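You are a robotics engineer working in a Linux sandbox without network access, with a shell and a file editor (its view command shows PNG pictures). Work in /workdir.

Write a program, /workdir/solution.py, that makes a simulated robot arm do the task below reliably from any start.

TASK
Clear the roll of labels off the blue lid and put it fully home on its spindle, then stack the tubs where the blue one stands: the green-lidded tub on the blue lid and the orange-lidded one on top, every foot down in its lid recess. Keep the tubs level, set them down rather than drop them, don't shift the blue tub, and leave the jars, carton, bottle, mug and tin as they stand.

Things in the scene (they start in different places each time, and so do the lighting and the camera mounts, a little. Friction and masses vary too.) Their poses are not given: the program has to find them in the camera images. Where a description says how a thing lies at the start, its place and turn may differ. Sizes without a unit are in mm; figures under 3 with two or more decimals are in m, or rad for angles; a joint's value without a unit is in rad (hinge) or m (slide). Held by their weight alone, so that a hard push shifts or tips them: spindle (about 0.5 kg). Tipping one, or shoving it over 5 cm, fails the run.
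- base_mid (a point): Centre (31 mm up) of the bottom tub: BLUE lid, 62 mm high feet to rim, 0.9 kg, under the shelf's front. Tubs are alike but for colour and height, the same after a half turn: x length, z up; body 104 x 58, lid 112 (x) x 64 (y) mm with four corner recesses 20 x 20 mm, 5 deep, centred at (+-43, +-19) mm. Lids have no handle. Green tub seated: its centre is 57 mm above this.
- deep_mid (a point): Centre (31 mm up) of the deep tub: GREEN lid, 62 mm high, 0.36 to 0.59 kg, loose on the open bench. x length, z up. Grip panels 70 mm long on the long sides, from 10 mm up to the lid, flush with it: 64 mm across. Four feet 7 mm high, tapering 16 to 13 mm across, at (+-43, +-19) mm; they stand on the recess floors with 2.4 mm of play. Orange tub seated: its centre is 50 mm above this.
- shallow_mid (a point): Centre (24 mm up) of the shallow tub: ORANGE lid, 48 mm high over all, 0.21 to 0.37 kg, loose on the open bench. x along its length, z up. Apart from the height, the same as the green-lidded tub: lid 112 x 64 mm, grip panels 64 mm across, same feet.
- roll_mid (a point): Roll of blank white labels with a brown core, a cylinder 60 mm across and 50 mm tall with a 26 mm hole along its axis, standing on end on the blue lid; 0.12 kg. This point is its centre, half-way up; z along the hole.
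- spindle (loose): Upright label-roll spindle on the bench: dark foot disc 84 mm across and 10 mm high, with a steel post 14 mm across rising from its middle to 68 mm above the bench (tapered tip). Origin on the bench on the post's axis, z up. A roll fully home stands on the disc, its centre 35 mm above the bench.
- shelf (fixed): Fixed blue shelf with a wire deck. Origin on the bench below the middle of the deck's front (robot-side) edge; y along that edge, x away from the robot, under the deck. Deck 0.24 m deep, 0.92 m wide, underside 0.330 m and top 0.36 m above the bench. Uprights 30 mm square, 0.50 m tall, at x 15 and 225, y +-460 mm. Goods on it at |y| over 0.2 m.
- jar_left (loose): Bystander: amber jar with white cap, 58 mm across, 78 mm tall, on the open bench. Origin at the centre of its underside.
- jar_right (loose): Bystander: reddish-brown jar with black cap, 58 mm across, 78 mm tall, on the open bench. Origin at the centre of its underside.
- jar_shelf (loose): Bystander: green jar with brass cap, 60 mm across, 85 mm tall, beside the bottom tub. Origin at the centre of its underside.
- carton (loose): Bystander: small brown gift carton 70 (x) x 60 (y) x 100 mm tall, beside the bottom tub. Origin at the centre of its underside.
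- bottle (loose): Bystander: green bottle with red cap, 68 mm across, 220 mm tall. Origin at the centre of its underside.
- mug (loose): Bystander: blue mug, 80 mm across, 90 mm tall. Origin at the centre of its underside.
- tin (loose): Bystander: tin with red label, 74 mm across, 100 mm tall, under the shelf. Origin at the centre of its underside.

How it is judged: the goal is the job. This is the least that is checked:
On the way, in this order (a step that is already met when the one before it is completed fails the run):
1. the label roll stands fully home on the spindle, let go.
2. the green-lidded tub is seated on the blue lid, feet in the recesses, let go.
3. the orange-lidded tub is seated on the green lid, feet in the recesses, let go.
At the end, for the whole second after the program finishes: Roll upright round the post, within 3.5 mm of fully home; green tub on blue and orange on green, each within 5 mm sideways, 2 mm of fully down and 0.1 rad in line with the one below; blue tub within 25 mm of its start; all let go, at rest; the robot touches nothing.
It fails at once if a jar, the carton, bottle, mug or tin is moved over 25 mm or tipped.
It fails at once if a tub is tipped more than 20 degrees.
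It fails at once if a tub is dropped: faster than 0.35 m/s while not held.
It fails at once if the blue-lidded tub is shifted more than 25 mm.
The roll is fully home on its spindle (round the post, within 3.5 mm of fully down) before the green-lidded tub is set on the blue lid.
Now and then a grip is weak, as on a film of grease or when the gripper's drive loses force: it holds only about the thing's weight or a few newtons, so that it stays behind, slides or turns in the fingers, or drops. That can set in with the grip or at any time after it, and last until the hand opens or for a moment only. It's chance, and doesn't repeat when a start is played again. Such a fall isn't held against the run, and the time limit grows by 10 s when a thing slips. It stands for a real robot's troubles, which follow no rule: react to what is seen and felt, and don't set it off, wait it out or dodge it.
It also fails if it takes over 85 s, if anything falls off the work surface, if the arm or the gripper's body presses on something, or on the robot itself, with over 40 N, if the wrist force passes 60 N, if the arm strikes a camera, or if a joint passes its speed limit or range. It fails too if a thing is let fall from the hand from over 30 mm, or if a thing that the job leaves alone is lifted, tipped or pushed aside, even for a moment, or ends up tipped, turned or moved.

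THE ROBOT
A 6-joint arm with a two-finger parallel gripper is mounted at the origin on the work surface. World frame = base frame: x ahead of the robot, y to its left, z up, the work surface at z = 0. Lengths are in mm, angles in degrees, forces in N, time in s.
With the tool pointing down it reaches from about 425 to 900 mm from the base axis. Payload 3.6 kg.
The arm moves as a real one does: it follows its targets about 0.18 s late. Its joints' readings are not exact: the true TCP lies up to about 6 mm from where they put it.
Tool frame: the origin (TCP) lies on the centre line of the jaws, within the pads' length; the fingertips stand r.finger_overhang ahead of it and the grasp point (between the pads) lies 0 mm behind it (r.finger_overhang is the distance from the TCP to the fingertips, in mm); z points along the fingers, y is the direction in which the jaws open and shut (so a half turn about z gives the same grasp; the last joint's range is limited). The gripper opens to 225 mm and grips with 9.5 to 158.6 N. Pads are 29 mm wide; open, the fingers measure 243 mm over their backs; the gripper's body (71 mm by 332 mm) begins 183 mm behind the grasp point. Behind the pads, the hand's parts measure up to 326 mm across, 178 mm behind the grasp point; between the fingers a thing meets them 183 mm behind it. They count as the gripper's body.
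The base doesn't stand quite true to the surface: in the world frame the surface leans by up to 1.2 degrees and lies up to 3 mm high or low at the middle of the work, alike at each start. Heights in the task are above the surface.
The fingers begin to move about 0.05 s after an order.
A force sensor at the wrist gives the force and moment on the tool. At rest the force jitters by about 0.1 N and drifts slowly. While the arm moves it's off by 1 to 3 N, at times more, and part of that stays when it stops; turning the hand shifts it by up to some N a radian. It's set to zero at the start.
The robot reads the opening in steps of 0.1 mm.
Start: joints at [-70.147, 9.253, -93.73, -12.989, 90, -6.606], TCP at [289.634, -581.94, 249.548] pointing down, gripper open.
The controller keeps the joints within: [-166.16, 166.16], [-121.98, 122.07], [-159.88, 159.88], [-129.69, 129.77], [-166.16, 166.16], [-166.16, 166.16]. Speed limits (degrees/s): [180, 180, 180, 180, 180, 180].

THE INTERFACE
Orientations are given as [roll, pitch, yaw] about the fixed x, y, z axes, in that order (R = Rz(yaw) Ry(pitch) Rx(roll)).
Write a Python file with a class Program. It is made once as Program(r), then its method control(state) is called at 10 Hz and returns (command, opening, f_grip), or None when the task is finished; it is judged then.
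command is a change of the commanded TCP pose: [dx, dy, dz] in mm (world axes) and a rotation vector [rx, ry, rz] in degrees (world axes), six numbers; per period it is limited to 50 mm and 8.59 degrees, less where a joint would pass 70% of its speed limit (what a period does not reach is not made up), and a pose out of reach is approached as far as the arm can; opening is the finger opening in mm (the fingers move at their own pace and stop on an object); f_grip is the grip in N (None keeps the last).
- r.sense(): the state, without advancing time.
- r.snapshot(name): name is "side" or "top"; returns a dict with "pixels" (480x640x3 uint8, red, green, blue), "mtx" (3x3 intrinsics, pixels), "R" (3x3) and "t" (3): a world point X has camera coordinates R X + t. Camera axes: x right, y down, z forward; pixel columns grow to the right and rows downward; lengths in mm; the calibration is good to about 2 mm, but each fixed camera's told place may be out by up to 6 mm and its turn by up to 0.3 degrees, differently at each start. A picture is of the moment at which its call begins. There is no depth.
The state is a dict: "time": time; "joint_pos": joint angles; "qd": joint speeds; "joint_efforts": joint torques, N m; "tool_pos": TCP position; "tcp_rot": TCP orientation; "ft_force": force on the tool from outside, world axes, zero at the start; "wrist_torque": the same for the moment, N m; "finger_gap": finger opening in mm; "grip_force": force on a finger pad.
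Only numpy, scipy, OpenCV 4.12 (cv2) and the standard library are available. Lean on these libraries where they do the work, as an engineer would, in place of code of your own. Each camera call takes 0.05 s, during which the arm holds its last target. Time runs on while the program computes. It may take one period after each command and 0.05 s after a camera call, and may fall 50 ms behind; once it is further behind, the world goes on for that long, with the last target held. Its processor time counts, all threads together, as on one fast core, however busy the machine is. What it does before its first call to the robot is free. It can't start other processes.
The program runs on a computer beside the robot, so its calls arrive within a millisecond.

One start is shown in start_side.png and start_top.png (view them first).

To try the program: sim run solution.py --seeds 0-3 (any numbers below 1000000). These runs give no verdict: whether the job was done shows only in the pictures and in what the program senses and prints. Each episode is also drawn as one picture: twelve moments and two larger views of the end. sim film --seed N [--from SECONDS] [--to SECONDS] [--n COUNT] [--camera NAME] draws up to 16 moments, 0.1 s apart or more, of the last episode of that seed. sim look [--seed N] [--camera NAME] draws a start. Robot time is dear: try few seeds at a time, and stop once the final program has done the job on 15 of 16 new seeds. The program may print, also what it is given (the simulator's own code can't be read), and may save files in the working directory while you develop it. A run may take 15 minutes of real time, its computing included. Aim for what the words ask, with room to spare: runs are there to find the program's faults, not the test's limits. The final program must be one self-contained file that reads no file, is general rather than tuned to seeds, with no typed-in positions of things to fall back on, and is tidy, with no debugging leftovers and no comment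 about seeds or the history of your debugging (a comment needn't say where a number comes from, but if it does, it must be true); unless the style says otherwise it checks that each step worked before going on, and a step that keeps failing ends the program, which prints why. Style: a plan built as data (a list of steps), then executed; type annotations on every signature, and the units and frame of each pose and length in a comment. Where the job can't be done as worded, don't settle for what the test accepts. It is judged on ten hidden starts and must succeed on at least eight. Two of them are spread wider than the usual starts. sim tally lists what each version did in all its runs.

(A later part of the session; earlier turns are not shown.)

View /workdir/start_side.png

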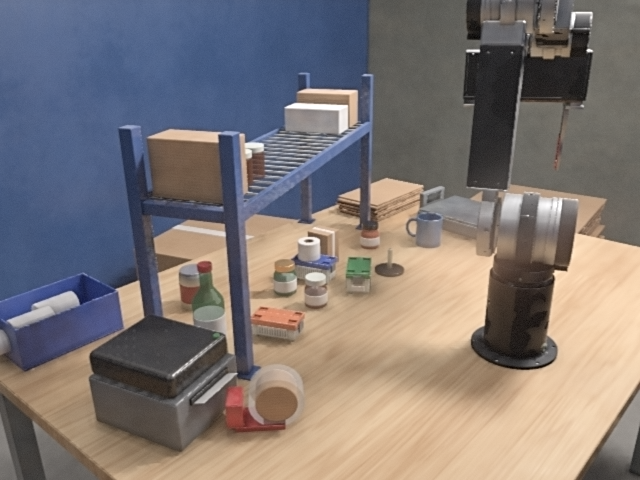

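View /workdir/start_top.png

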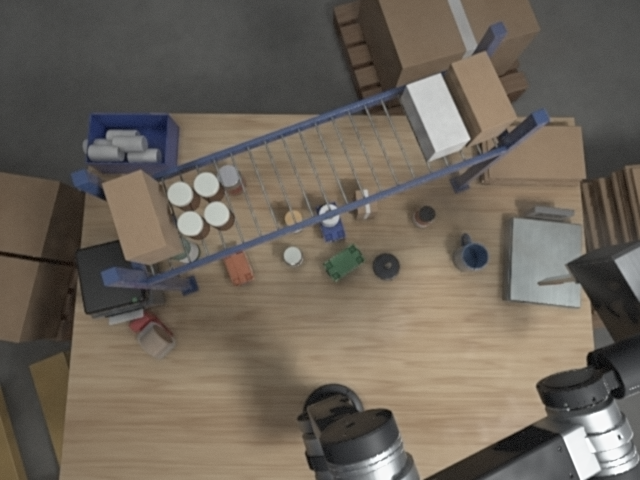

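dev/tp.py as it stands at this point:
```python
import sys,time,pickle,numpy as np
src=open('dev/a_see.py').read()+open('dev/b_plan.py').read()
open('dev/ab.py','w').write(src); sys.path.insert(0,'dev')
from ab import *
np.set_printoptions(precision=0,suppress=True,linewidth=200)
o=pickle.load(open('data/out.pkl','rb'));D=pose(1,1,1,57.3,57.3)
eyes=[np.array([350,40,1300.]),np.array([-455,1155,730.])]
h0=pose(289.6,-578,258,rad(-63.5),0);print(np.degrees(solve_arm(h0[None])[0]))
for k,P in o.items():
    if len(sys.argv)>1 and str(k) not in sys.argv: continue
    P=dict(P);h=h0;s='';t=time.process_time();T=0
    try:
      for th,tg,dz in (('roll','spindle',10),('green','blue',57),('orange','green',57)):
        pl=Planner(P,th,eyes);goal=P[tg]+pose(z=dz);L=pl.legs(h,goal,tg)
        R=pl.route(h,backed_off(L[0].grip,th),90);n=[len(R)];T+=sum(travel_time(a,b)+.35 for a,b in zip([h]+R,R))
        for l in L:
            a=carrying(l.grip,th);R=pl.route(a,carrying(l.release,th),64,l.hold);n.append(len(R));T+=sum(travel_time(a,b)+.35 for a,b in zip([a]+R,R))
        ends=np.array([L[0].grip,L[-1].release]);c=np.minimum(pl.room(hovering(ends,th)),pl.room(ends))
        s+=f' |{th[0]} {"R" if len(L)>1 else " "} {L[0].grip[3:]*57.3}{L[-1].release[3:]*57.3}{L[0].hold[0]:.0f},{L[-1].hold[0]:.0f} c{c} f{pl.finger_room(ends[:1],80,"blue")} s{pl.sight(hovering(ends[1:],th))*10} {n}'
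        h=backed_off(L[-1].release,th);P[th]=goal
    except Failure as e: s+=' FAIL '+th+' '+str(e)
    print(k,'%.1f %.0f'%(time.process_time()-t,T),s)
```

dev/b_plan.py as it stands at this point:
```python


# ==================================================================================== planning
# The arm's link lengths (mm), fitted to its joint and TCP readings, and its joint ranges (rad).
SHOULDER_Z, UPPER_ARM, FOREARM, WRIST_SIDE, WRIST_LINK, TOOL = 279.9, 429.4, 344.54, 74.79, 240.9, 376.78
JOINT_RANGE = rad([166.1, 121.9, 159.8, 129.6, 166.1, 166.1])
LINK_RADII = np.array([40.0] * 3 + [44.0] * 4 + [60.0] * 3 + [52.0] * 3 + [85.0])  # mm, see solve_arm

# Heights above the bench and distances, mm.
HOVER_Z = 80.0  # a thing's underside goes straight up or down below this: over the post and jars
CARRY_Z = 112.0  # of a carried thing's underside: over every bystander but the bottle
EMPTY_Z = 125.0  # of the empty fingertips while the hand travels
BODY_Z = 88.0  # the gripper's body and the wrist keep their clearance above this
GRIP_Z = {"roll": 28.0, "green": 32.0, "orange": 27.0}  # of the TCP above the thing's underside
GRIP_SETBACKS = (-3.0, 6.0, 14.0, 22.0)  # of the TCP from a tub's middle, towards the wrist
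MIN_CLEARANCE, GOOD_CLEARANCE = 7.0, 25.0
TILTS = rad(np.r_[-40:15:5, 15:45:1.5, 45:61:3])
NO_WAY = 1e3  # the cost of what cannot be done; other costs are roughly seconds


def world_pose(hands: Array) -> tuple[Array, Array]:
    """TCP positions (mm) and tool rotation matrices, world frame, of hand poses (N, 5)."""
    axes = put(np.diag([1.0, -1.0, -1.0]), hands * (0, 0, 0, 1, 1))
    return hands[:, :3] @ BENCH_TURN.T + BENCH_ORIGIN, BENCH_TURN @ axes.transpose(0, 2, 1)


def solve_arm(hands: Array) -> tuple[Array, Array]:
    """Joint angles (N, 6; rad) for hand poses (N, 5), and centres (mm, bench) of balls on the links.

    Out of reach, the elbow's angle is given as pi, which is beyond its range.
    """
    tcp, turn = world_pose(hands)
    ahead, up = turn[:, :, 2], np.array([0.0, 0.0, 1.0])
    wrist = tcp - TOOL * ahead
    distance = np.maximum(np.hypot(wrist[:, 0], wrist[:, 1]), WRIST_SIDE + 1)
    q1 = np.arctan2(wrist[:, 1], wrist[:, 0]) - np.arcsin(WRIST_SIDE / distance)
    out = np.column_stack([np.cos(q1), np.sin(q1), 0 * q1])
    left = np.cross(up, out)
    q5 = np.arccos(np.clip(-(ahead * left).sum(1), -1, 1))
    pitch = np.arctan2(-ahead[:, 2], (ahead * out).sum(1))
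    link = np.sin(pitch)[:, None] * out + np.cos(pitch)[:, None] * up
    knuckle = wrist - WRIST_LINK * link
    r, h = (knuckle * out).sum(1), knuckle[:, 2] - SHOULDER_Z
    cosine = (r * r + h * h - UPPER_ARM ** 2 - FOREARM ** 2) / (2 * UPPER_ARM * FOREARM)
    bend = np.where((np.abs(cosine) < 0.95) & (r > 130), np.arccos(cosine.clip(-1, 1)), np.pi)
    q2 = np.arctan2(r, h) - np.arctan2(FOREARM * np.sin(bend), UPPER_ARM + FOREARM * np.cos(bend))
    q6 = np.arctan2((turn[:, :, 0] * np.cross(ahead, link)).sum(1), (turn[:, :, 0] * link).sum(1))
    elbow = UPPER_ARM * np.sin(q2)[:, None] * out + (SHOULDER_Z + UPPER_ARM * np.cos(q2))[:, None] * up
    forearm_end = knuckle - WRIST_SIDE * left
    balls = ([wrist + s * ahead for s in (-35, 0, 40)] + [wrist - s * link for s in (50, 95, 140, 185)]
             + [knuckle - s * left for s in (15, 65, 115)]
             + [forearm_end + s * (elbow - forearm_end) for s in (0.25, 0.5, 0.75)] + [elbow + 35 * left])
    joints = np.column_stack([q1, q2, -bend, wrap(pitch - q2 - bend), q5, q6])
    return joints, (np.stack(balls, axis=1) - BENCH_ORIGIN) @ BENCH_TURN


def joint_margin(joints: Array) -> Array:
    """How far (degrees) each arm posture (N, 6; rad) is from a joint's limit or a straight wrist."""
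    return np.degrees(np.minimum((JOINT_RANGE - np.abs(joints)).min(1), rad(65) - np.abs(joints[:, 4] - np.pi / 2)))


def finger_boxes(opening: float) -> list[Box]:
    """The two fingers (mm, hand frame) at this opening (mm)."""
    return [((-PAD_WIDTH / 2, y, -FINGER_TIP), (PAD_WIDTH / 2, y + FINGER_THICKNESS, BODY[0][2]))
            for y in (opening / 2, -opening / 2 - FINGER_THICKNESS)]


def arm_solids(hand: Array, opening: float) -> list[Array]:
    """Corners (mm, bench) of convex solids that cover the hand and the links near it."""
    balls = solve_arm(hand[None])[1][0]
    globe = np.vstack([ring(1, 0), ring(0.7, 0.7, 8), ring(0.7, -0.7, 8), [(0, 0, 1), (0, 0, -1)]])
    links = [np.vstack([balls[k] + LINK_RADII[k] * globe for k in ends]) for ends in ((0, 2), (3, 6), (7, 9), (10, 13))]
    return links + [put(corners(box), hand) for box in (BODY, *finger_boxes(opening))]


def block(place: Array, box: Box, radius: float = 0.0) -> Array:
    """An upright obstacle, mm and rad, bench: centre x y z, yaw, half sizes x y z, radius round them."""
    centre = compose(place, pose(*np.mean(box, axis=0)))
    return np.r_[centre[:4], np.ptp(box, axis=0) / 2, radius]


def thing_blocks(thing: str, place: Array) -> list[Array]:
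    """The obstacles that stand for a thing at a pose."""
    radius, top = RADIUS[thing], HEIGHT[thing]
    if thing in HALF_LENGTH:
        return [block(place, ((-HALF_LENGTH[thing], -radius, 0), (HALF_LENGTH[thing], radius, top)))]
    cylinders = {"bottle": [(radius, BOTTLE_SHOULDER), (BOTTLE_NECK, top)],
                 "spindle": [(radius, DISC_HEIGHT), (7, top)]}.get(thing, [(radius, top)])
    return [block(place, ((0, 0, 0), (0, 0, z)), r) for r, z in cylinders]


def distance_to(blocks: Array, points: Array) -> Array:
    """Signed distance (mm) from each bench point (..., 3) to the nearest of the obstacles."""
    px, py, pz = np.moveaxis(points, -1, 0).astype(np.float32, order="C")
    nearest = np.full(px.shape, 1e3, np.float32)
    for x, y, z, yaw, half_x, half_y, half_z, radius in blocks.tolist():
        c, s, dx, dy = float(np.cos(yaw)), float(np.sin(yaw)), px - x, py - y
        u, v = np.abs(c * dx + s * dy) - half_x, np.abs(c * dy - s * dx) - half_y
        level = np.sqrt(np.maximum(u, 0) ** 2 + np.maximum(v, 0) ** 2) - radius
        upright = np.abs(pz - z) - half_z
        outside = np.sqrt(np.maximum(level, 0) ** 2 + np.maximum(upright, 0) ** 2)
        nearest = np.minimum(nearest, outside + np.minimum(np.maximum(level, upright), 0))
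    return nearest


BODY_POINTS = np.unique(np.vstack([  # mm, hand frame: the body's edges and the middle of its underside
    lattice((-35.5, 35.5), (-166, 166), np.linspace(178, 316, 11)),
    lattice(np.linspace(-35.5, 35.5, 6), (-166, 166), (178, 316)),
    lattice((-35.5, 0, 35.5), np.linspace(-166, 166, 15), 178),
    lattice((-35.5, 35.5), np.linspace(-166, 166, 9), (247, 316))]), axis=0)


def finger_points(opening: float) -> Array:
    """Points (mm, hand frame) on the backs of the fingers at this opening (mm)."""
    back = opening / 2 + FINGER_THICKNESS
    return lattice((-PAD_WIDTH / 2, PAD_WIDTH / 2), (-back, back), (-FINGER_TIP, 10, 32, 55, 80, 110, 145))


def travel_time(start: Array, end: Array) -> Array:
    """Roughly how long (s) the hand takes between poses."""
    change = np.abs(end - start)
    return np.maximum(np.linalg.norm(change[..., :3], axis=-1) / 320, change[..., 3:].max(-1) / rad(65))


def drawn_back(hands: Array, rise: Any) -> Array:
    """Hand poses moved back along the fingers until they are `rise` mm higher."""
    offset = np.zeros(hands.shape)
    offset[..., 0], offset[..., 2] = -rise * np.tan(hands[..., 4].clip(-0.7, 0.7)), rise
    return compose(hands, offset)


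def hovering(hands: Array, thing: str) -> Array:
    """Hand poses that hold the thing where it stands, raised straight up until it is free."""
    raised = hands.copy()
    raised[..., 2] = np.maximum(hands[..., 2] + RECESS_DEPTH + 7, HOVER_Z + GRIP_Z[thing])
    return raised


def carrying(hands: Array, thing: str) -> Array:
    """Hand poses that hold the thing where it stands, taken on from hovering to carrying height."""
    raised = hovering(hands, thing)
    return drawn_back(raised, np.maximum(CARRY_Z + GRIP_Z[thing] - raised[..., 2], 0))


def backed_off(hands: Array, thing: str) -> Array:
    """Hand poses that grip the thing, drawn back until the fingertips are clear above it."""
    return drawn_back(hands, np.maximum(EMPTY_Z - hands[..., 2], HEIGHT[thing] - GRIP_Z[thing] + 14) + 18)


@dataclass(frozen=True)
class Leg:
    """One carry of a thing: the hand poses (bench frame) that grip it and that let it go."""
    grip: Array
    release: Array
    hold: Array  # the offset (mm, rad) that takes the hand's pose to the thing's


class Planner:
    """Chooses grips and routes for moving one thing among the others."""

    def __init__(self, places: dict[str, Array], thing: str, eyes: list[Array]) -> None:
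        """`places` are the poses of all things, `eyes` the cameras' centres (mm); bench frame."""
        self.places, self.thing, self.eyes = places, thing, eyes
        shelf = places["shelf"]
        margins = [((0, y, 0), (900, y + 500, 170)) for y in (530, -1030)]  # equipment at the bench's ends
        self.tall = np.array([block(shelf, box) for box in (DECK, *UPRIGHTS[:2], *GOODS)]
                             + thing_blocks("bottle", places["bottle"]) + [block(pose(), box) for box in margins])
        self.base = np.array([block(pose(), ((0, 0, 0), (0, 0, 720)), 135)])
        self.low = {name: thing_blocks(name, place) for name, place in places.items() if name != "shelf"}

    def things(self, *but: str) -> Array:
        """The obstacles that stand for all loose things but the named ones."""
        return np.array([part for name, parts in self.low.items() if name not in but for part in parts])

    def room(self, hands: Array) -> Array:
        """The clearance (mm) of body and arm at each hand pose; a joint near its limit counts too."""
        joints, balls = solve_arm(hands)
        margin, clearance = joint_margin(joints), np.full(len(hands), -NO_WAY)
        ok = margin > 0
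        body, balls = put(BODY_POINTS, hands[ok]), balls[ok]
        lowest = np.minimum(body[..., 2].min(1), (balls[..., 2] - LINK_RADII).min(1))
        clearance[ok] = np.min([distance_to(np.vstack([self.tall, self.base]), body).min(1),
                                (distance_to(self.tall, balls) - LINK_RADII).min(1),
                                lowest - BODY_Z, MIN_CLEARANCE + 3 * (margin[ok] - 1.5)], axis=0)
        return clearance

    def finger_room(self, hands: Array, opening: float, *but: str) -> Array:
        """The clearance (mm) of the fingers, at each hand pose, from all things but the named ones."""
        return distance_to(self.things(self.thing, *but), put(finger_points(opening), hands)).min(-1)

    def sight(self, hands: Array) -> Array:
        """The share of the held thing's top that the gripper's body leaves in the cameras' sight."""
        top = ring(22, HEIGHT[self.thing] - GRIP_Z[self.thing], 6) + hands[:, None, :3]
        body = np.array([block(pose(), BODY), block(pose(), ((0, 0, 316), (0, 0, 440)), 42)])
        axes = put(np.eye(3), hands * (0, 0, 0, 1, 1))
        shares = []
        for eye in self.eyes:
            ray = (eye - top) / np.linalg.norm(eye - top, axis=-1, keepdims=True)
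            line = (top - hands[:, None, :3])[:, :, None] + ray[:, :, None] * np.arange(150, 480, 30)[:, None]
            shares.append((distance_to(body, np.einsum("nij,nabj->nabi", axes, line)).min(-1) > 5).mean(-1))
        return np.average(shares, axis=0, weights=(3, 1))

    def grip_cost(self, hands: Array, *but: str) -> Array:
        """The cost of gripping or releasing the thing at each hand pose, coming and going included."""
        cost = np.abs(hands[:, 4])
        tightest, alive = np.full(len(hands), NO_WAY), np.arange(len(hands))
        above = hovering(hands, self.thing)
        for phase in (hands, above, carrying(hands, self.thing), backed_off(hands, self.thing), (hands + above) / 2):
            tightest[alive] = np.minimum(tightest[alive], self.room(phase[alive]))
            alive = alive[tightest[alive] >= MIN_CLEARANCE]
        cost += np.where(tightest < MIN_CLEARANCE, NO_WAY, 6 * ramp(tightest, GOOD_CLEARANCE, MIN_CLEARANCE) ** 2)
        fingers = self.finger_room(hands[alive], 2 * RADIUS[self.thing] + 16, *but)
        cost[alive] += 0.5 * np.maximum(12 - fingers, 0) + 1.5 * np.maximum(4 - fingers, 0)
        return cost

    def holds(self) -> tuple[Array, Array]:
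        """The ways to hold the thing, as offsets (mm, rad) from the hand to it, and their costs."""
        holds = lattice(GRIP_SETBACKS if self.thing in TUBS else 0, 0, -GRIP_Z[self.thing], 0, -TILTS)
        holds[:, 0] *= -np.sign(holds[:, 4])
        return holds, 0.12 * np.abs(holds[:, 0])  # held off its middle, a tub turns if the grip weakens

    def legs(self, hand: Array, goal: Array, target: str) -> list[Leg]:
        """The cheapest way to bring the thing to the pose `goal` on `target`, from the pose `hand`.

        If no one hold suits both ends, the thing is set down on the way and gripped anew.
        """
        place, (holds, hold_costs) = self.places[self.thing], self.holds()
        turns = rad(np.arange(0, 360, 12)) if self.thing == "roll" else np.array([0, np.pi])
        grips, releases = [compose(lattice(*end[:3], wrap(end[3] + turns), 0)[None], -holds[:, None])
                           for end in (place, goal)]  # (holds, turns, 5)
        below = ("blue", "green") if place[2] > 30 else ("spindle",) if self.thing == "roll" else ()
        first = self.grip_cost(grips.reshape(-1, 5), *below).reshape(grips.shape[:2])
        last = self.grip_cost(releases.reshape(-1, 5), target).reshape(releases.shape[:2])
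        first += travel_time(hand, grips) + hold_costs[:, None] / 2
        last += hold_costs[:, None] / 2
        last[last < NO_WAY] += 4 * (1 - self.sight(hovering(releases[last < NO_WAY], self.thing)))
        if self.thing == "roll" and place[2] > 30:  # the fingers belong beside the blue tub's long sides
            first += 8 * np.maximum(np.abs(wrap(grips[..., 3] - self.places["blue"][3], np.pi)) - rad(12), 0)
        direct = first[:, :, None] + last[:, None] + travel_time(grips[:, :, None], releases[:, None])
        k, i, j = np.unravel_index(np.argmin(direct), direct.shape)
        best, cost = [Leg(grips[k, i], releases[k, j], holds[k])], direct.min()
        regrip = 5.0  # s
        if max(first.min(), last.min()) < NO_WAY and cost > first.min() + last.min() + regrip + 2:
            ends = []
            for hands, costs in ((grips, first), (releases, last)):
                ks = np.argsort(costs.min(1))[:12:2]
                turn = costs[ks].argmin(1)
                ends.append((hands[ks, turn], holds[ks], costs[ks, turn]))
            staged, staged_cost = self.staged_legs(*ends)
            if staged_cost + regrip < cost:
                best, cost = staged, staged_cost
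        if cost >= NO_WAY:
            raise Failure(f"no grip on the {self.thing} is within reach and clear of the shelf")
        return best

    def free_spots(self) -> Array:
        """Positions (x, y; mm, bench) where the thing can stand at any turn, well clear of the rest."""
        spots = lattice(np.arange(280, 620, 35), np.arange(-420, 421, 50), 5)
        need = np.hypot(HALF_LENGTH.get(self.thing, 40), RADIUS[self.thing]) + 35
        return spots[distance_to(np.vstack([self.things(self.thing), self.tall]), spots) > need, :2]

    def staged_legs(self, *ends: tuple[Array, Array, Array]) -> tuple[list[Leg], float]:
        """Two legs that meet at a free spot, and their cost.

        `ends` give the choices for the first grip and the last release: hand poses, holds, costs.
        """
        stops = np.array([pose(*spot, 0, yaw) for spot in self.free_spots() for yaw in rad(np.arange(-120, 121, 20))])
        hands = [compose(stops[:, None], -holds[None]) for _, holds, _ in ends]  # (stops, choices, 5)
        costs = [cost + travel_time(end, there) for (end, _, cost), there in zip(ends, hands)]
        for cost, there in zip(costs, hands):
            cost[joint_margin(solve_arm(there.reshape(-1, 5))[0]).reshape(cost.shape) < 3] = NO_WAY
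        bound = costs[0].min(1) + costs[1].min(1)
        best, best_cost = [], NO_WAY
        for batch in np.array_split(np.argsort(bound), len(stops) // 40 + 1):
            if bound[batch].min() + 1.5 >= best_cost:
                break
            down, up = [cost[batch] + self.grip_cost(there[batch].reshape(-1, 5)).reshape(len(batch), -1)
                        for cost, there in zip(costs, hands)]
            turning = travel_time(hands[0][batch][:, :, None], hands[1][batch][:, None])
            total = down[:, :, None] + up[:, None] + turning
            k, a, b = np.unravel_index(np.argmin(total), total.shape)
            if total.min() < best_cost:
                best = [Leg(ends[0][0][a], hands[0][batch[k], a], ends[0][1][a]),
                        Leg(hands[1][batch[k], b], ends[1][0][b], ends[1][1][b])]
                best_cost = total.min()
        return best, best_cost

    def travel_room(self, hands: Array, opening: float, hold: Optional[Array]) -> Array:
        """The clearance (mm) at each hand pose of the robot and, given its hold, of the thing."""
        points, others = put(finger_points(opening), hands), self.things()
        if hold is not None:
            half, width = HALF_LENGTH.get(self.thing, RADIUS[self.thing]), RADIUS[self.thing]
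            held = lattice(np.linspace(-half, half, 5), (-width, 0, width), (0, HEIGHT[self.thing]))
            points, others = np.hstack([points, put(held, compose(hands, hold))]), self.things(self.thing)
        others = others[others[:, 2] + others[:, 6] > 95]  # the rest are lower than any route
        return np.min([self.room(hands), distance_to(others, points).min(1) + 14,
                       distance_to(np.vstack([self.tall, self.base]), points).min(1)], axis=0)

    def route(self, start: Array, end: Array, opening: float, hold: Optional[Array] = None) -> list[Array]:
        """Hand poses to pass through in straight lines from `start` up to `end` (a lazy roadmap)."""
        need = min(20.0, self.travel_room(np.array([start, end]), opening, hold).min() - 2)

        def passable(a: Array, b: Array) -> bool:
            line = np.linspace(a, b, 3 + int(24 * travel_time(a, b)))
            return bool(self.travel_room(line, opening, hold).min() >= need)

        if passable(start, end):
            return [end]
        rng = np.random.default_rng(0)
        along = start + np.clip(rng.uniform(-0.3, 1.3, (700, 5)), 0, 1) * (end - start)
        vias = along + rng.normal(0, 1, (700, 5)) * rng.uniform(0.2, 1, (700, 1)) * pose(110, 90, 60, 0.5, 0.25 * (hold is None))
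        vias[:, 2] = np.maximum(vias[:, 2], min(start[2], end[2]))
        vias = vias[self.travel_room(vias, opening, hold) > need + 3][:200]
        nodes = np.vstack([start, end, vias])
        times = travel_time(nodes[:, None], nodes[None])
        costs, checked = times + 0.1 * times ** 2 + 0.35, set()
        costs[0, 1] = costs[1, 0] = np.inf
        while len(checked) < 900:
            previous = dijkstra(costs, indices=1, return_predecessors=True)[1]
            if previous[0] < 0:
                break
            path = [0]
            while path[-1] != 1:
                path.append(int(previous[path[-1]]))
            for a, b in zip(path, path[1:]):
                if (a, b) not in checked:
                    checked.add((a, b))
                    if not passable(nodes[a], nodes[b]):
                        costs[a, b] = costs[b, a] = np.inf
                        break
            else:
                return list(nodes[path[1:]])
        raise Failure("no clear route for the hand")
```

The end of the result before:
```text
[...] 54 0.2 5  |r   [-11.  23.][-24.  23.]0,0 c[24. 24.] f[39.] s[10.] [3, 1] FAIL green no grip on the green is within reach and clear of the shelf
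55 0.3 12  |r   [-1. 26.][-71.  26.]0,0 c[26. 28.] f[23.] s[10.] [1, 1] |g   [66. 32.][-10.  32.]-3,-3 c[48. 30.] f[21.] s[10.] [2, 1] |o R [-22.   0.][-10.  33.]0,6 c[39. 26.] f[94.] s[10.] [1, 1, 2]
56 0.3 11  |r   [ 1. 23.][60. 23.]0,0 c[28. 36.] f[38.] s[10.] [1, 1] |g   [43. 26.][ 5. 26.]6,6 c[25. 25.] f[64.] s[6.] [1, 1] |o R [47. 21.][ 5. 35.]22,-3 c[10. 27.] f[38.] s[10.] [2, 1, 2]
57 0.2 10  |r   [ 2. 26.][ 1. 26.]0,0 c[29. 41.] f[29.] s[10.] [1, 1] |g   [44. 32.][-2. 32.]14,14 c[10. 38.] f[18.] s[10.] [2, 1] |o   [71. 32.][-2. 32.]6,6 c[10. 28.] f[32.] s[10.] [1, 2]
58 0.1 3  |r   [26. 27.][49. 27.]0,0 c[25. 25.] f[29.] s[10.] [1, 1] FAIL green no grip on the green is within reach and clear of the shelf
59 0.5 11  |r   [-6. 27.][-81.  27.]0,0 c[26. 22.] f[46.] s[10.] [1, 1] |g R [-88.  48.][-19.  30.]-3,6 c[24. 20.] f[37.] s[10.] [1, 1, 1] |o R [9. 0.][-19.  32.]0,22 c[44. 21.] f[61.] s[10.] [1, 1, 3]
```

```bash
cd /workdir; python3 - <<'E'
s=open('dev/b_plan.py').read()
def rep(a,b):
    global s
    assert a in s,a
    s=s.replace(a,b)
rep('''@dataclass(frozen=True)
class Leg''','''def hand_for(places: Array, holds: Array) -> Array:
    """The hand poses that put the thing at `places`. A hold is the offset from hand to thing."""
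    turned = places - holds * (0, 0, 0, 1, 0)
    turned[..., 3] = wrap(turned[..., 3])
    return compose(turned, -holds * (1, 1, 1, 0, 1))


def width_held(thing: str, holds: Array) -> Array:
    """The thing's width (mm) between the jaws: a tub is held by its panels or by its ends."""
    return 2.0 * np.where(np.abs(holds[..., 3]) > 1, HALF_LENGTH.get(thing, 0), RADIUS[thing])


@dataclass(frozen=True)
class Leg''')
a=s.index('    def finger_room');b=s.index('    def sight')
s=s[:a]+'''    def finger_room(self, hands: Array, openings: Array, *but: str) -> Array:
        """The clearance (mm) of the fingers from all things but the named ones; openings in mm."""
        clearance = np.zeros(len(hands))
        for opening in np.unique(openings):
            points = put(finger_points(opening), hands[openings == opening])
            clearance[openings == opening] = distance_to(self.things(self.thing, *but), points).min(-1)
        return clearance

'''+s[b:]
rep('''hands: Array, *but: str) -> Array:
        """The cost of gripping or releasing the thing at each hand pose, coming and going included."""
''','''hands: Array, holds: Array, *but: str) -> Array:
        """The cost of gripping or releasing the thing at each hand pose, coming and going included."""
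        layout = hands.shape[:-1]
        hands, widths = hands.reshape(-1, 5), np.broadcast_to(width_held(self.thing, holds), layout).ravel()
''')
rep('2 * RADIUS[self.thing] + 16, *but)','widths[alive] + 16, *but)')
rep('''np.maximum(4 - fingers, 0)
        return cost
''','''np.maximum(4 - fingers, 0)
        return cost.reshape(layout)
''')
rep('''        return holds, 0.12 * np.abs(holds[:, 0])  # held off its middle, a tub turns if the grip weakens
''','''        costs = 0.15 * np.abs(holds[:, 0])  # held off its middle, a tub turns if the grip weakens
        if self.thing in TUBS:  # by its ends, with the pads crossing the lid's middle
            ends = lattice(0, 0, -GRIP_Z[self.thing], (-np.pi / 2, np.pi / 2), -TILTS[np.abs(TILTS) < 0.7])
            ends[:, 0] = (HEIGHT[self.thing] - LID[2] / 2 + ends[:, 2]) * np.tan(ends[:, 4])
            holds, costs = np.vstack([holds, ends]), np.r_[costs, np.full(len(ends), 5.0)]
        return holds, costs
''')
rep('''[compose(lattice(*end[:3], wrap(end[3] + turns), 0)[None], -holds[:, None])
''','''[hand_for(lattice(*end[:3], end[3] + turns, 0), holds[:, None])
''')
rep('self.grip_cost(grips.reshape(-1, 5), *below).reshape(grips.shape[:2])','self.grip_cost(grips, holds[:, None], *below)')
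rep('self.grip_cost(releases.reshape(-1, 5), target).reshape(releases.shape[:2])','self.grip_cost(releases, holds[:, None], target)')
rep('ks = np.argsort(costs.min(1))[:12:2]','''order = np.argsort(costs.min(1))
                ks = np.concatenate([order[holds[order, 3] == yaw][:7:2] for yaw in np.unique(holds[:, 3])])
                ks = ks[costs[ks].min(1) < costs.min() + 6]''')
rep('compose(stops[:, None], -holds[None])','hand_for(stops[:, None], holds)')
rep('''            down, up = [cost[batch] + self.grip_cost(there[batch].reshape(-1, 5)).reshape(len(batch), -1)
                        for cost, there in zip(costs, hands)]''','''            down, up = [cost[batch] + self.grip_cost(there[batch], holds)
                        for cost, there, (_, holds, _) in zip(costs, hands, ends)]''')
a=s.index('    def route(')
s=s[:a]+'''    def route(self, start: Array, end: Array, opening: float, hold: Optional[Array] = None) -> list[Array]:
        """Hand poses to pass through in straight lines from `start` up to `end`."""
        at_ends = self.travel_room(np.array([start, end]), opening, hold).min()
        for attempt, need in enumerate((18.0, 11.0, MIN_CLEARANCE, MIN_CLEARANCE)):  # mm
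            path = self.roadmap(start, end, lambda hands: self.travel_room(hands, opening, hold)
                                - min(need, at_ends - 2), hold is None, np.random.default_rng(attempt))
            if path:
                return path
        raise Failure("no clear route for the hand")

    @staticmethod
    def roadmap(start: Array, end: Array, spare: Callable[[Array], Array], may_tilt: bool,
                rng: np.random.Generator) -> list[Array]:
        """The quickest path by random via poses along which `spare` (mm) stays positive, or none.

        Edges are checked lazily: only those of the path that looks best so far.
        """
        def passable(a: Array, b: Array) -> bool:
            return bool(spare(np.linspace(a, b, 3 + int(24 * travel_time(a, b)))).min() >= 0)

        if passable(start, end):
            return [end]
        share = (rng.uniform(-0.3, 1.3, (600, 1)) + rng.normal(0, 0.15, (600, 5))).clip(0, 1)
        scatter = rng.normal(0, 1, (600, 5)) * rng.uniform(0.1, 1, (600, 1))
        vias = start + share * (end - start) + scatter * pose(110, 90, 60, 0.5, 0.3 * may_tilt)
        vias[:, 2] = np.maximum(vias[:, 2], min(start[2], end[2]))
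        nodes = np.vstack([start, end, vias[spare(vias) > 2][:120]])
        times = travel_time(nodes[:, None], nodes[None])
        costs, checked = times + 0.15 * times ** 2 + 0.35, set()
        costs[0, 1] = costs[1, 0] = np.inf
        while len(checked) < 150:
            previous = dijkstra(costs, indices=1, return_predecessors=True)[1]
            if previous[0] < 0:
                break
            path = [0]
            while path[-1] != 1:
                path.append(int(previous[path[-1]]))
            for a, b in zip(path, path[1:]):
                if (a, b) not in checked:
                    checked.add((a, b))
                    if not passable(nodes[a], nodes[b]):
                        costs[a, b] = costs[b, a] = np.inf
                        break
            else:
                return list(nodes[path[1:]])
        return []
'''
open('dev/b_plan.py','w').write(s)
s=open('dev/tp.py').read()
s=s.replace('64,l.hold','float(width_held(th,l.hold)),l.hold').replace('ends[:1],80','ends[:1],width_held(th,L[0].hold[None])+16').replace('"R" if len(L)>1','"E" if L[0].hold[3] else "R" if len(L)>1')
open('dev/tp.py','w').write(s)
E
export OMP_NUM_THREADS=1 OPENBLAS_NUM_THREADS=1; python3 dev/tp.py
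```

```text
[[-70.  10. -93. -12.  90.  -7.]]
0 0.3 12  |r   [-3. 24.][-51.  24.]0,0 c[24. 42.] f[30.] s[10.] [1, 1] |g R [-2.  0.][ 5. 33.]0,-3 c[47. 28.] f[17.] s[10.] [1, 1, 2] |o   [41. 36.][ 5. 36.]6,6 c[17. 29.] f[67.] s[10.] [2, 2]
1 0.2 12  |r   [ 2. 23.][-45.  23.]0,0 c[26. 22.] f[13.] s[10.] [1, 1] |g R [42.  0.][ 1. 32.]0,-3 c[55. 31.] f[55.] s[10.] [1, 1, 2] |o   [-38.  24.][ 1. 24.]6,6 c[29. 17.] f[53.] s[6.] [1, 1]
2 0.4 12  |r   [-14.  30.][-63.  30.]0,0 c[27. 26.] f[36.] s[10.] [1, 1] |g R [14.  0.][-16.  33.]0,-3 c[23. 23.] f[50.] s[10.] [1, 1, 1] |o R [-18.   0.][-16.  38.]0,6 c[40. 23.] f[79.] s[10.] [1, 1, 2]
3 0.3 13  |r   [ 2. 26.][-21.  26.]0,0 c[43. 29.] f[37.] s[10.] [1, 1] |g R [-61.  23.][-11.  30.]-3,6 c[22. 27.] f[68.] s[10.] [2, 1, 1] |o E [10.  5.][-11.  35.]-1,6 c[28. 20.] f[81.] s[10.] [1, 1, 2]
4 0.3 13  |r   [ 0. 23.][25. 23.]0,0 c[24. 37.] f[31.] s[10.] [1, 1] |g E [13. 21.][-7. 32.]-9,-3 c[26. 27.] f[3.] s[10.] [2, 1, 2] |o R [-1.  0.][-7. 35.]0,-3 c[64. 26.] f[98.] s[10.] [1, 1, 2]
5 0.2 12  |r   [-2. 27.][10. 27.]0,0 c[27. 22.] f[26.] s[10.] [1, 1] |g R [-10.   0.][-12.  33.]0,-3 c[35. 24.] f[36.] s[10.] [1, 1, 1] |o E [-16.  15.][-12.  36.]-4,6 c[38. 27.] f[44.] s[10.] [1, 1, 2]
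6 0.2 13  |r   [ 0. 27.][-12.  27.]0,0 c[25. 28.] f[41.] s[10.] [1, 1] |g R [-7.  0.][-7. 33.]0,-3 c[50. 23.] f[49.] s[10.] [1, 1, 1] |o R [-47.  10.][-7. 36.]6,-3 c[23. 26.] f[69.] s[10.] [1, 1, 2]
7 0.3 13  |r   [ 2. 23.][-58.  23.]0,0 c[26. 41.] f[30.] s[10.] [1, 1] |g R [-33.   0.][-4. 32.]0,-3 c[43. 34.] f[67.] s[10.] [2, 1, 2] |o E [-3.  0.][-4. 36.]-0,-3 c[75. 27.] f[89.] s[10.] [1, 1, 2]
8 0.3 12  |r   [-1. 24.][47. 24.]0,0 c[25. 34.] f[37.] s[10.] [1, 1] |g E [-22.  17.][ 6. 33.]-7,-3 c[27. 23.] f[35.] s[10.] [1, 1, 1] |o R [-23.   5.][ 6. 35.]-3,-3 c[55. 24.] f[68.] s[10.] [1, 1, 2]
9 0.3 14  |r   [ 2. 20.][14. 20.]0,0 c[22. 24.] f[29.] s[10.] [1, 1] |g E [16. 20.][11. 33.]-8,-3 c[26. 30.] f[29.] s[10.] [2, 1, 2] |o R [-31.   0.][11. 38.]0,-3 c[49. 22.] f[83.] s[10.] [1, 1, 2]
10 0.3 11  |r   [-3. 24.][-3. 24.]0,0 c[24. 26.] f[33.] s[10.] [1, 1] |g   [57. 27.][-12.  27.]6,6 c[14. 26.] f[66.] s[8.] [1, 1] |o R [-19. -10.][-12.  36.]3,-3 c[27. 27.] f[45.] s[10.] [1, 1, 2]
11 1.2 2  FAIL roll no clear route for the hand
12 0.3 10  |r   [-4. 24.][-38.  24.]0,0 c[28. 36.] f[34.] s[10.] [1, 1] |g E [7. 0.][ 9. 33.]-0,-3 c[27. 28.] f[21.] s[10.] [1, 1, 1] |o R [8. 0.][ 9. 39.]0,-3 c[43. 25.] f[14.] s[10.] [1, 1, 2]
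13 1.3 4  |r   [-7. 24.][29. 24.]0,0 c[25. 29.] f[33.] s[8.] [1, 1] FAIL green no clear route for the hand
14 0.3 14  |r   [ 1. 24.][-94.  24.]0,0 c[25. 24.] f[46.] s[10.] [1, 2] |g   [91. 32.][10. 32.]-3,-3 c[18. 32.] f[10.] s[10.] [2, 2] |o R [-48.  10.][10. 36.]-3,-3 c[33. 24.] f[83.] s[10.] [1, 1, 2]
15 0.2 6  |r R [ 2. 23.][2. 0.]0,-0 c[25. 39.] f[45.] s[2.] [1, 2, 1] FAIL green no grip on the green is within reach and clear of the shelf
16 0.3 12  |r   [-1. 20.][22. 20.]0,0 c[24. 38.] f[40.] s[10.] [1, 1] |g   [74. 32.][ 9. 32.]-3,-3 c[14. 25.] f[85.] s[10.] [2, 1] |o R [-42.   0.][ 9. 39.]0,-3 c[30. 27.] f[51.] s[10.] [1, 1, 2]
17 0.3 12  |r   [-1. 23.][23. 23.]0,0 c[23. 32.] f[25.] s[10.] [1, 1] |g   [-44.  24.][ 4. 24.]6,6 c[23. 25.] f[35.] s[6.] [2, 1] |o R [-15.   0.][ 4. 32.]0,-3 c[39. 23.] f[16.] s[10.] [1, 1, 2]
18 0.3 8  |r   [-17.  21.][-18.  21.]0,0 c[26. 21.] f[37.] s[10.] [3, 1] |g R [-80.  54.][-18.  32.]6,-3 c[20. 36.] f[26.] s[10.] [1, 1, 1] FAIL orange no grip on the orange is within reach and clear of the shelf
19 0.2 11  |r   [-5. 27.][-39.  27.]0,0 c[29. 56.] f[35.] s[10.] [1, 1] |g R [4. 0.][ 2. 33.]0,-3 c[70. 22.] f[62.] s[10.] [1, 1, 1] |o R [3. 0.][ 2. 35.]0,-3 c[50. 26.] f[21.] s[10.] [1, 1, 2]
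20 0.2 11  |r   [ 1. 27.][25. 27.]0,0 c[38. 29.] f[12.] s[8.] [1, 1] |g R [41.  5.][16. 35.]-3,-3 c[30. 26.] f[75.] s[10.] [1, 1, 1] |o   [75. 42.][16. 42.]-3,-3 c[48. 27.] f[40.] s[10.] [1, 2]
21 0.2 12  |r   [-0. 29.][-39.  29.]0,0 c[27. 35.] f[30.] s[10.] [1, 1] |g R [-47.   0.][-12.  32.]0,-3 c[39. 26.] f[21.] s[10.] [1, 1, 1] |o R [-19.   0.][-12.  39.]0,-3 c[76. 28.] f[36.] s[10.] [1, 1, 2]
22 0.2 11  |r   [-1. 20.][25. 20.]0,0 c[24. 24.] f[35.] s[10.] [1, 1] |g   [-27.  32.][10. 32.]-3,-3 c[19. 31.] f[12.] s[10.] [2, 1] |o E [-6.  0.][10. 36.]-0,-3 c[69. 24.] f[30.] s[10.] [1, 1, 2]
23 0.4 11  |r   [-4. 26.][46. 26.]0,0 c[25. 27.] f[35.] s[10.] [1, 1] |g E [22. 23.][-12.  32.]-10,-3 c[25. 29.] f[12.] s[10.] [1, 1, 1] |o R [8. 0.][-12.  38.]0,-3 c[35. 26.] f[117.] s[10.] [1, 1, 2]
24 0.5 13  |r   [ 0. 26.][12. 26.]0,0 c[28. 27.] f[32.] s[10.] [1, 1] |g   [-54.  32.][-10.  32.]-3,-3 c[22. 28.] f[81.] s[10.] [2, 1] |o R [54.  0.][-10.  35.]0,6 c[46. 24.] f[85.] s[10.] [1, 1, 2]
25 0.3 12  |r   [-0. 17.][-61.  17.]0,0 c[22. 21.] f[48.] s[10.] [1, 2] |g R [35.  0.][14. 32.]0,-3 c[43. 27.] f[127.] s[10.] [1, 1, 1] |o E [-5.  0.][14. 38.]-0,-3 c[50. 25.] f[67.] s[10.] [1, 1, 2]
26 0.2 12  |r   [-0. 27.][-13.  27.]0,0 c[38. 37.] f[49.] s[10.] [1, 1] |g R [-48.   5.][-9. 33.]-3,-3 c[30. 30.] f[36.] s[10.] [1, 1, 1] |o R [56. 17.][-9. 38.]-3,-3 c[27. 22.] f[60.] s[10.] [1, 1, 2]
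27 0.2 9  |r   [ 2. 27.][-59.  27.]0,0 c[32. 23.] f[32.] s[10.] [1, 1] |g R [-42.  17.][-9. 32.]-3,-3 c[22. 22.] f[14.] s[10.] [1, 1, 2] FAIL orange no grip on the orange is within reach and clear of the shelf
28 0.7 12  |r   [-2. 18.][-85.  18.]0,0 c[28. 73.] f[45.] s[10.] [1, 1] |g   [-6. 23.][-7. 23.]6,6 c[15. 22.] f[32.] s[6.] [3, 1] |o   [75. 33.][-7. 33.]-3,-3 c[25. 30.] f[75.] s[10.] [1, 2]
29 0.3 14  |r   [-0. 29.][12. 29.]0,0 c[28. 36.] f[38.] s[10.] [1, 1] |g R [16.  0.][-7. 33.]0,-3 c[25. 35.] f[72.] s[10.] [1, 2, 2] |o R [-38.   0.][-7. 38.]0,-3 c[28. 28.] f[48.] s[10.] [1, 2, 2]
30 0.3 11  |r   [-1. 23.][-51.  23.]0,0 c[29. 41.] f[33.] s[10.] [1, 1] |g R [-31.  15.][13. 33.]-3,-3 c[45. 27.] f[18.] s[10.] [1, 1, 1] |o R [21.  0.][13. 38.]0,6 c[45. 26.] f[70.] s[10.] [1, 1, 2]
31 0.2 11  |r   [ 1. 24.][24. 24.]0,0 c[28. 43.] f[38.] s[10.] [1, 1] |g R [40.  0.][-11.  33.]0,-3 c[40. 25.] f[54.] s[10.] [1, 1, 2] |o   [-76.  38.][-11.  38.]-3,-3 c[22. 20.] f[20.] s[10.] [1, 2]
32 0.2 11  |r   [-4. 23.][22. 23.]0,0 c[25. 28.] f[33.] s[10.] [1, 1] |g   [-37.  30.][ 0. 30.]14,14 c[ 7. 42.] f[32.] s[9.] [2, 1] |o   [70. 36.][ 0. 36.]-3,-3 c[22. 30.] f[29.] s[10.] [1, 2]
33 0.3 13  |r   [-2. 26.][-61.  26.]0,0 c[25. 24.] f[41.] s[10.] [1, 1] |g   [91. 33.][ 4. 33.]-3,-3 c[28. 23.] f[20.] s[10.] [2, 1] |o R [-70.   0.][ 4. 35.]0,-3 c[45. 27.] f[61.] s[10.] [1, 1, 2]
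34 0.0 0  FAIL roll no grip on the roll is within reach and clear of the shelf
35 1.4 13  |r   [ 3. 24.][ 3. 24.]0,0 c[28. 25.] f[37.] s[10.] [1, 1] |g E [ 5. 10.][16. 35.]-4,-3 c[35. 37.] f[45.] s[10.] [1, 1, 1] |o R [-30.  10.][16. 39.]6,-3 c[21. 28.] f[34.] s[10.] [1, 1, 2]
36 0.3 12  |r   [ 1. 21.][71. 21.]0,0 c[21. 24.] f[36.] s[10.] [1, 2] |g R [-27.   0.][ 9. 32.]0,-3 c[42. 26.] f[73.] s[10.] [1, 1, 2] |o E [-12.   0.][ 9. 38.]-0,-3 c[25. 24.] f[26.] s[10.] [1, 1, 2]
37 0.3 13  |r   [ 2. 26.][72. 26.]0,0 c[25. 32.] f[99.] s[10.] [1, 1] |g E [35. 26.][-1. 33.]-11,-3 c[25. 38.] f[67.] s[10.] [1, 2, 1] |o   [77. 33.][-1. 33.]-3,-3 c[38. 25.] f[61.] s[10.] [1, 2]
38 1.5 0  FAIL roll no clear route for the hand
39 0.2 10  |r   [ 1. 29.][11. 29.]0,0 c[28. 27.] f[24.] s[10.] [1, 1] |g R [20.  0.][-10.  32.]0,-3 c[57. 30.] f[25.] s[10.] [1, 1, 2] |o   [40. 26.][-10.  26.]22,22 c[29. 13.] f[43.] s[6.] [1, 1]
40 0.3 10  |r   [-2. 26.][70. 26.]0,0 c[28. 29.] f[17.] s[10.] [1, 1] |g   [-11.  32.][-6. 32.]-3,-3 c[23. 41.] f[70.] s[10.] [3, 1] |o   [-48.  24.][-6. 24.]22,22 c[20. 21.] f[62.] s[6.] [1, 1]
41 0.2 11  |r   [ 6. 23.][-5. 23.]0,0 c[21. 24.] f[37.] s[10.] [1, 1] |g R [13.  0.][14. 26.]0,6 c[29. 17.] f[47.] s[9.] [1, 1, 1] |o E [-5. 15.][14. 26.]-4,22 c[37. 18.] f[45.] s[10.] [1, 1, 1]
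42 0.2 10  |r   [47. 54.][61. 54.]0,0 c[12. 26.] f[10.] s[10.] [2, 1] |g E [-5.  0.][11. 32.]-0,-3 c[94. 37.] f[54.] s[10.] [1, 1, 1] |o   [-54.  32.][11. 32.]-3,-3 c[14. 15.] f[66.] s[10.] [1, 1]
43 0.2 12  |r   [ 0. 24.][15. 24.]0,0 c[26. 27.] f[29.] s[10.] [1, 1] |g R [57.  0.][-4. 33.]0,-3 c[36. 27.] f[81.] s[10.] [1, 1, 1] |o R [-14.  10.][-4. 36.]-3,-3 c[23. 27.] f[82.] s[10.] [1, 1, 2]
44 0.2 10  |r   [ 3. 23.][39. 23.]0,0 c[26. 34.] f[30.] s[10.] [1, 1] |g   [79. 32.][-4. 32.]-3,-3 c[41. 29.] f[62.] s[10.] [1, 1] |o R [-66.  10.][-4. 33.]-3,-3 c[28. 27.] f[93.] s[10.] [1, 1, 2]
45 0.2 12  |r   [ 1. 29.][13. 29.]0,0 c[37. 24.] f[29.] s[10.] [1, 1] |g E [-30.  18.][10. 33.]-8,-3 c[28. 27.] f[85.] s[10.] [2, 1, 1] |o R [11.  0.][10. 41.]0,-3 c[37. 28.] f[35.] s[10.] [1, 1, 2]
46 0.3 5  |r   [-12.  26.][-10.  26.]0,0 c[20. 18.] f[30.] s[9.] [3, 2] FAIL green no grip on the green is within reach and clear of the shelf
47 0.3 11  |r   [-2. 27.][10. 27.]0,0 c[32. 36.] f[43.] s[10.] [1, 1] |g E [ -1. -10.][ 8. 33.]4,-3 c[18. 25.] f[56.] s[10.] [1, 1, 1] |o R [44. 27.][ 8. 38.]-3,6 c[23. 24.] f[33.] s[10.] [1, 1, 2]
48 0.7 14  |r R [ 7. 26.][8. 0.]0,-0 c[18. 25.] f[29.] s[2.] [2, 2, 1] |g E [3. 0.][ 8. 24.]-0,-3 c[40. 19.] f[117.] s[8.] [1, 1, 2] |o R [-25.  15.][ 8. 27.]-3,6 c[20. 16.] f[52.] s[10.] [1, 1, 2]
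49 1.4 0  FAIL roll no clear route for the hand
50 0.2 13  |r   [-4. 23.][-17.  23.]0,0 c[20. 19.] f[37.] s[9.] [1, 1] |g R [31. 10.][11. 29.]-3,22 c[31. 16.] f[56.] s[10.] [2, 1, 1] |o R [68. 51.][11. 35.]6,6 c[23.  8.] f[13.] s[10.] [2, 1, 2]
51 0.2 12  |r   [-2. 24.][10. 24.]0,0 c[27. 32.] f[40.] s[10.] [1, 1] |g R [74.  0.][ 6. 32.]0,-3 c[73. 30.] f[77.] s[10.] [2, 1, 2] |o   [45. 36.][ 6. 36.]-3,-3 c[17. 23.] f[12.] s[10.] [1, 2]
52 0.7 14  |r   [-14.  29.][57. 29.]0,0 c[25. 38.] f[20.] s[10.] [1, 2] |g R [ 9. 23.][-18.  36.]-3,-3 c[27. 28.] f[29.] s[10.] [3, 1, 1] |o R [-4.  0.][-18.  39.]0,6 c[85. 23.] f[64.] s[10.] [1, 1, 2]
53 0.2 12  |r   [ 9. 24.][32. 24.]0,0 c[20. 40.] f[36.] s[10.] [1, 1] |g   [17. 23.][14. 23.]6,6 c[20. 17.] f[74.] s[8.] [2, 2] |o E [27.  5.][14. 24.]-1,14 c[20. 16.] f[46.] s[9.] [1, 1, 1]
54 1.8 15  |r   [-11.  23.][-24.  23.]0,0 c[24. 24.] f[40.] s[10.] [3, 1] |g E [ 4. 10.][-5. 27.]-4,-3 c[ 9. 14.] f[38.] s[9.] [2, 2, 2] |o   [29. 26.][-5. 26.]22,22 c[19. 15.] f[58.] s[10.] [3, 2]
55 0.4 12  |r   [-1. 26.][-71.  26.]0,0 c[26. 28.] f[25.] s[10.] [1, 1] |g   [66. 32.][-10.  32.]-3,-3 c[48. 30.] f[21.] s[10.] [2, 1] |o R [-22.   0.][-10.  33.]0,6 c[39. 26.] f[94.] s[10.] [1, 1, 1]
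56 0.2 11  |r   [ 1. 23.][60. 23.]0,0 c[28. 36.] f[40.] s[10.] [1, 1] |g   [43. 26.][ 5. 26.]6,6 c[25. 25.] f[64.] s[6.] [1, 1] |o R [47. 21.][ 5. 35.]22,-3 c[10. 27.] f[38.] s[10.] [2, 1, 2]
57 0.2 10  |r   [ 2. 26.][ 1. 26.]0,0 c[29. 41.] f[30.] s[10.] [1, 1] |g   [44. 32.][-2. 32.]14,14 c[10. 38.] f[18.] s[10.] [2, 1] |o   [71. 32.][-2. 32.]6,6 c[10. 28.] f[32.] s[10.] [1, 2]
58 0.1 3  |r   [26. 27.][49. 27.]0,0 c[25. 25.] f[31.] s[10.] [1, 1] FAIL green no grip on the green is within reach and clear of the shelf
59 0.6 10  |r   [-6. 27.][-81.  27.]0,0 c[26. 22.] f[48.] s[10.] [1, 1] |g R [-88.  48.][-19.  30.]-3,6 c[24. 20.] f[37.] s[10.] [1, 1, 1] |o R [9. 0.][-19.  32.]0,22 c[44. 21.] f[61.] s[10.] [1, 1, 2]
```

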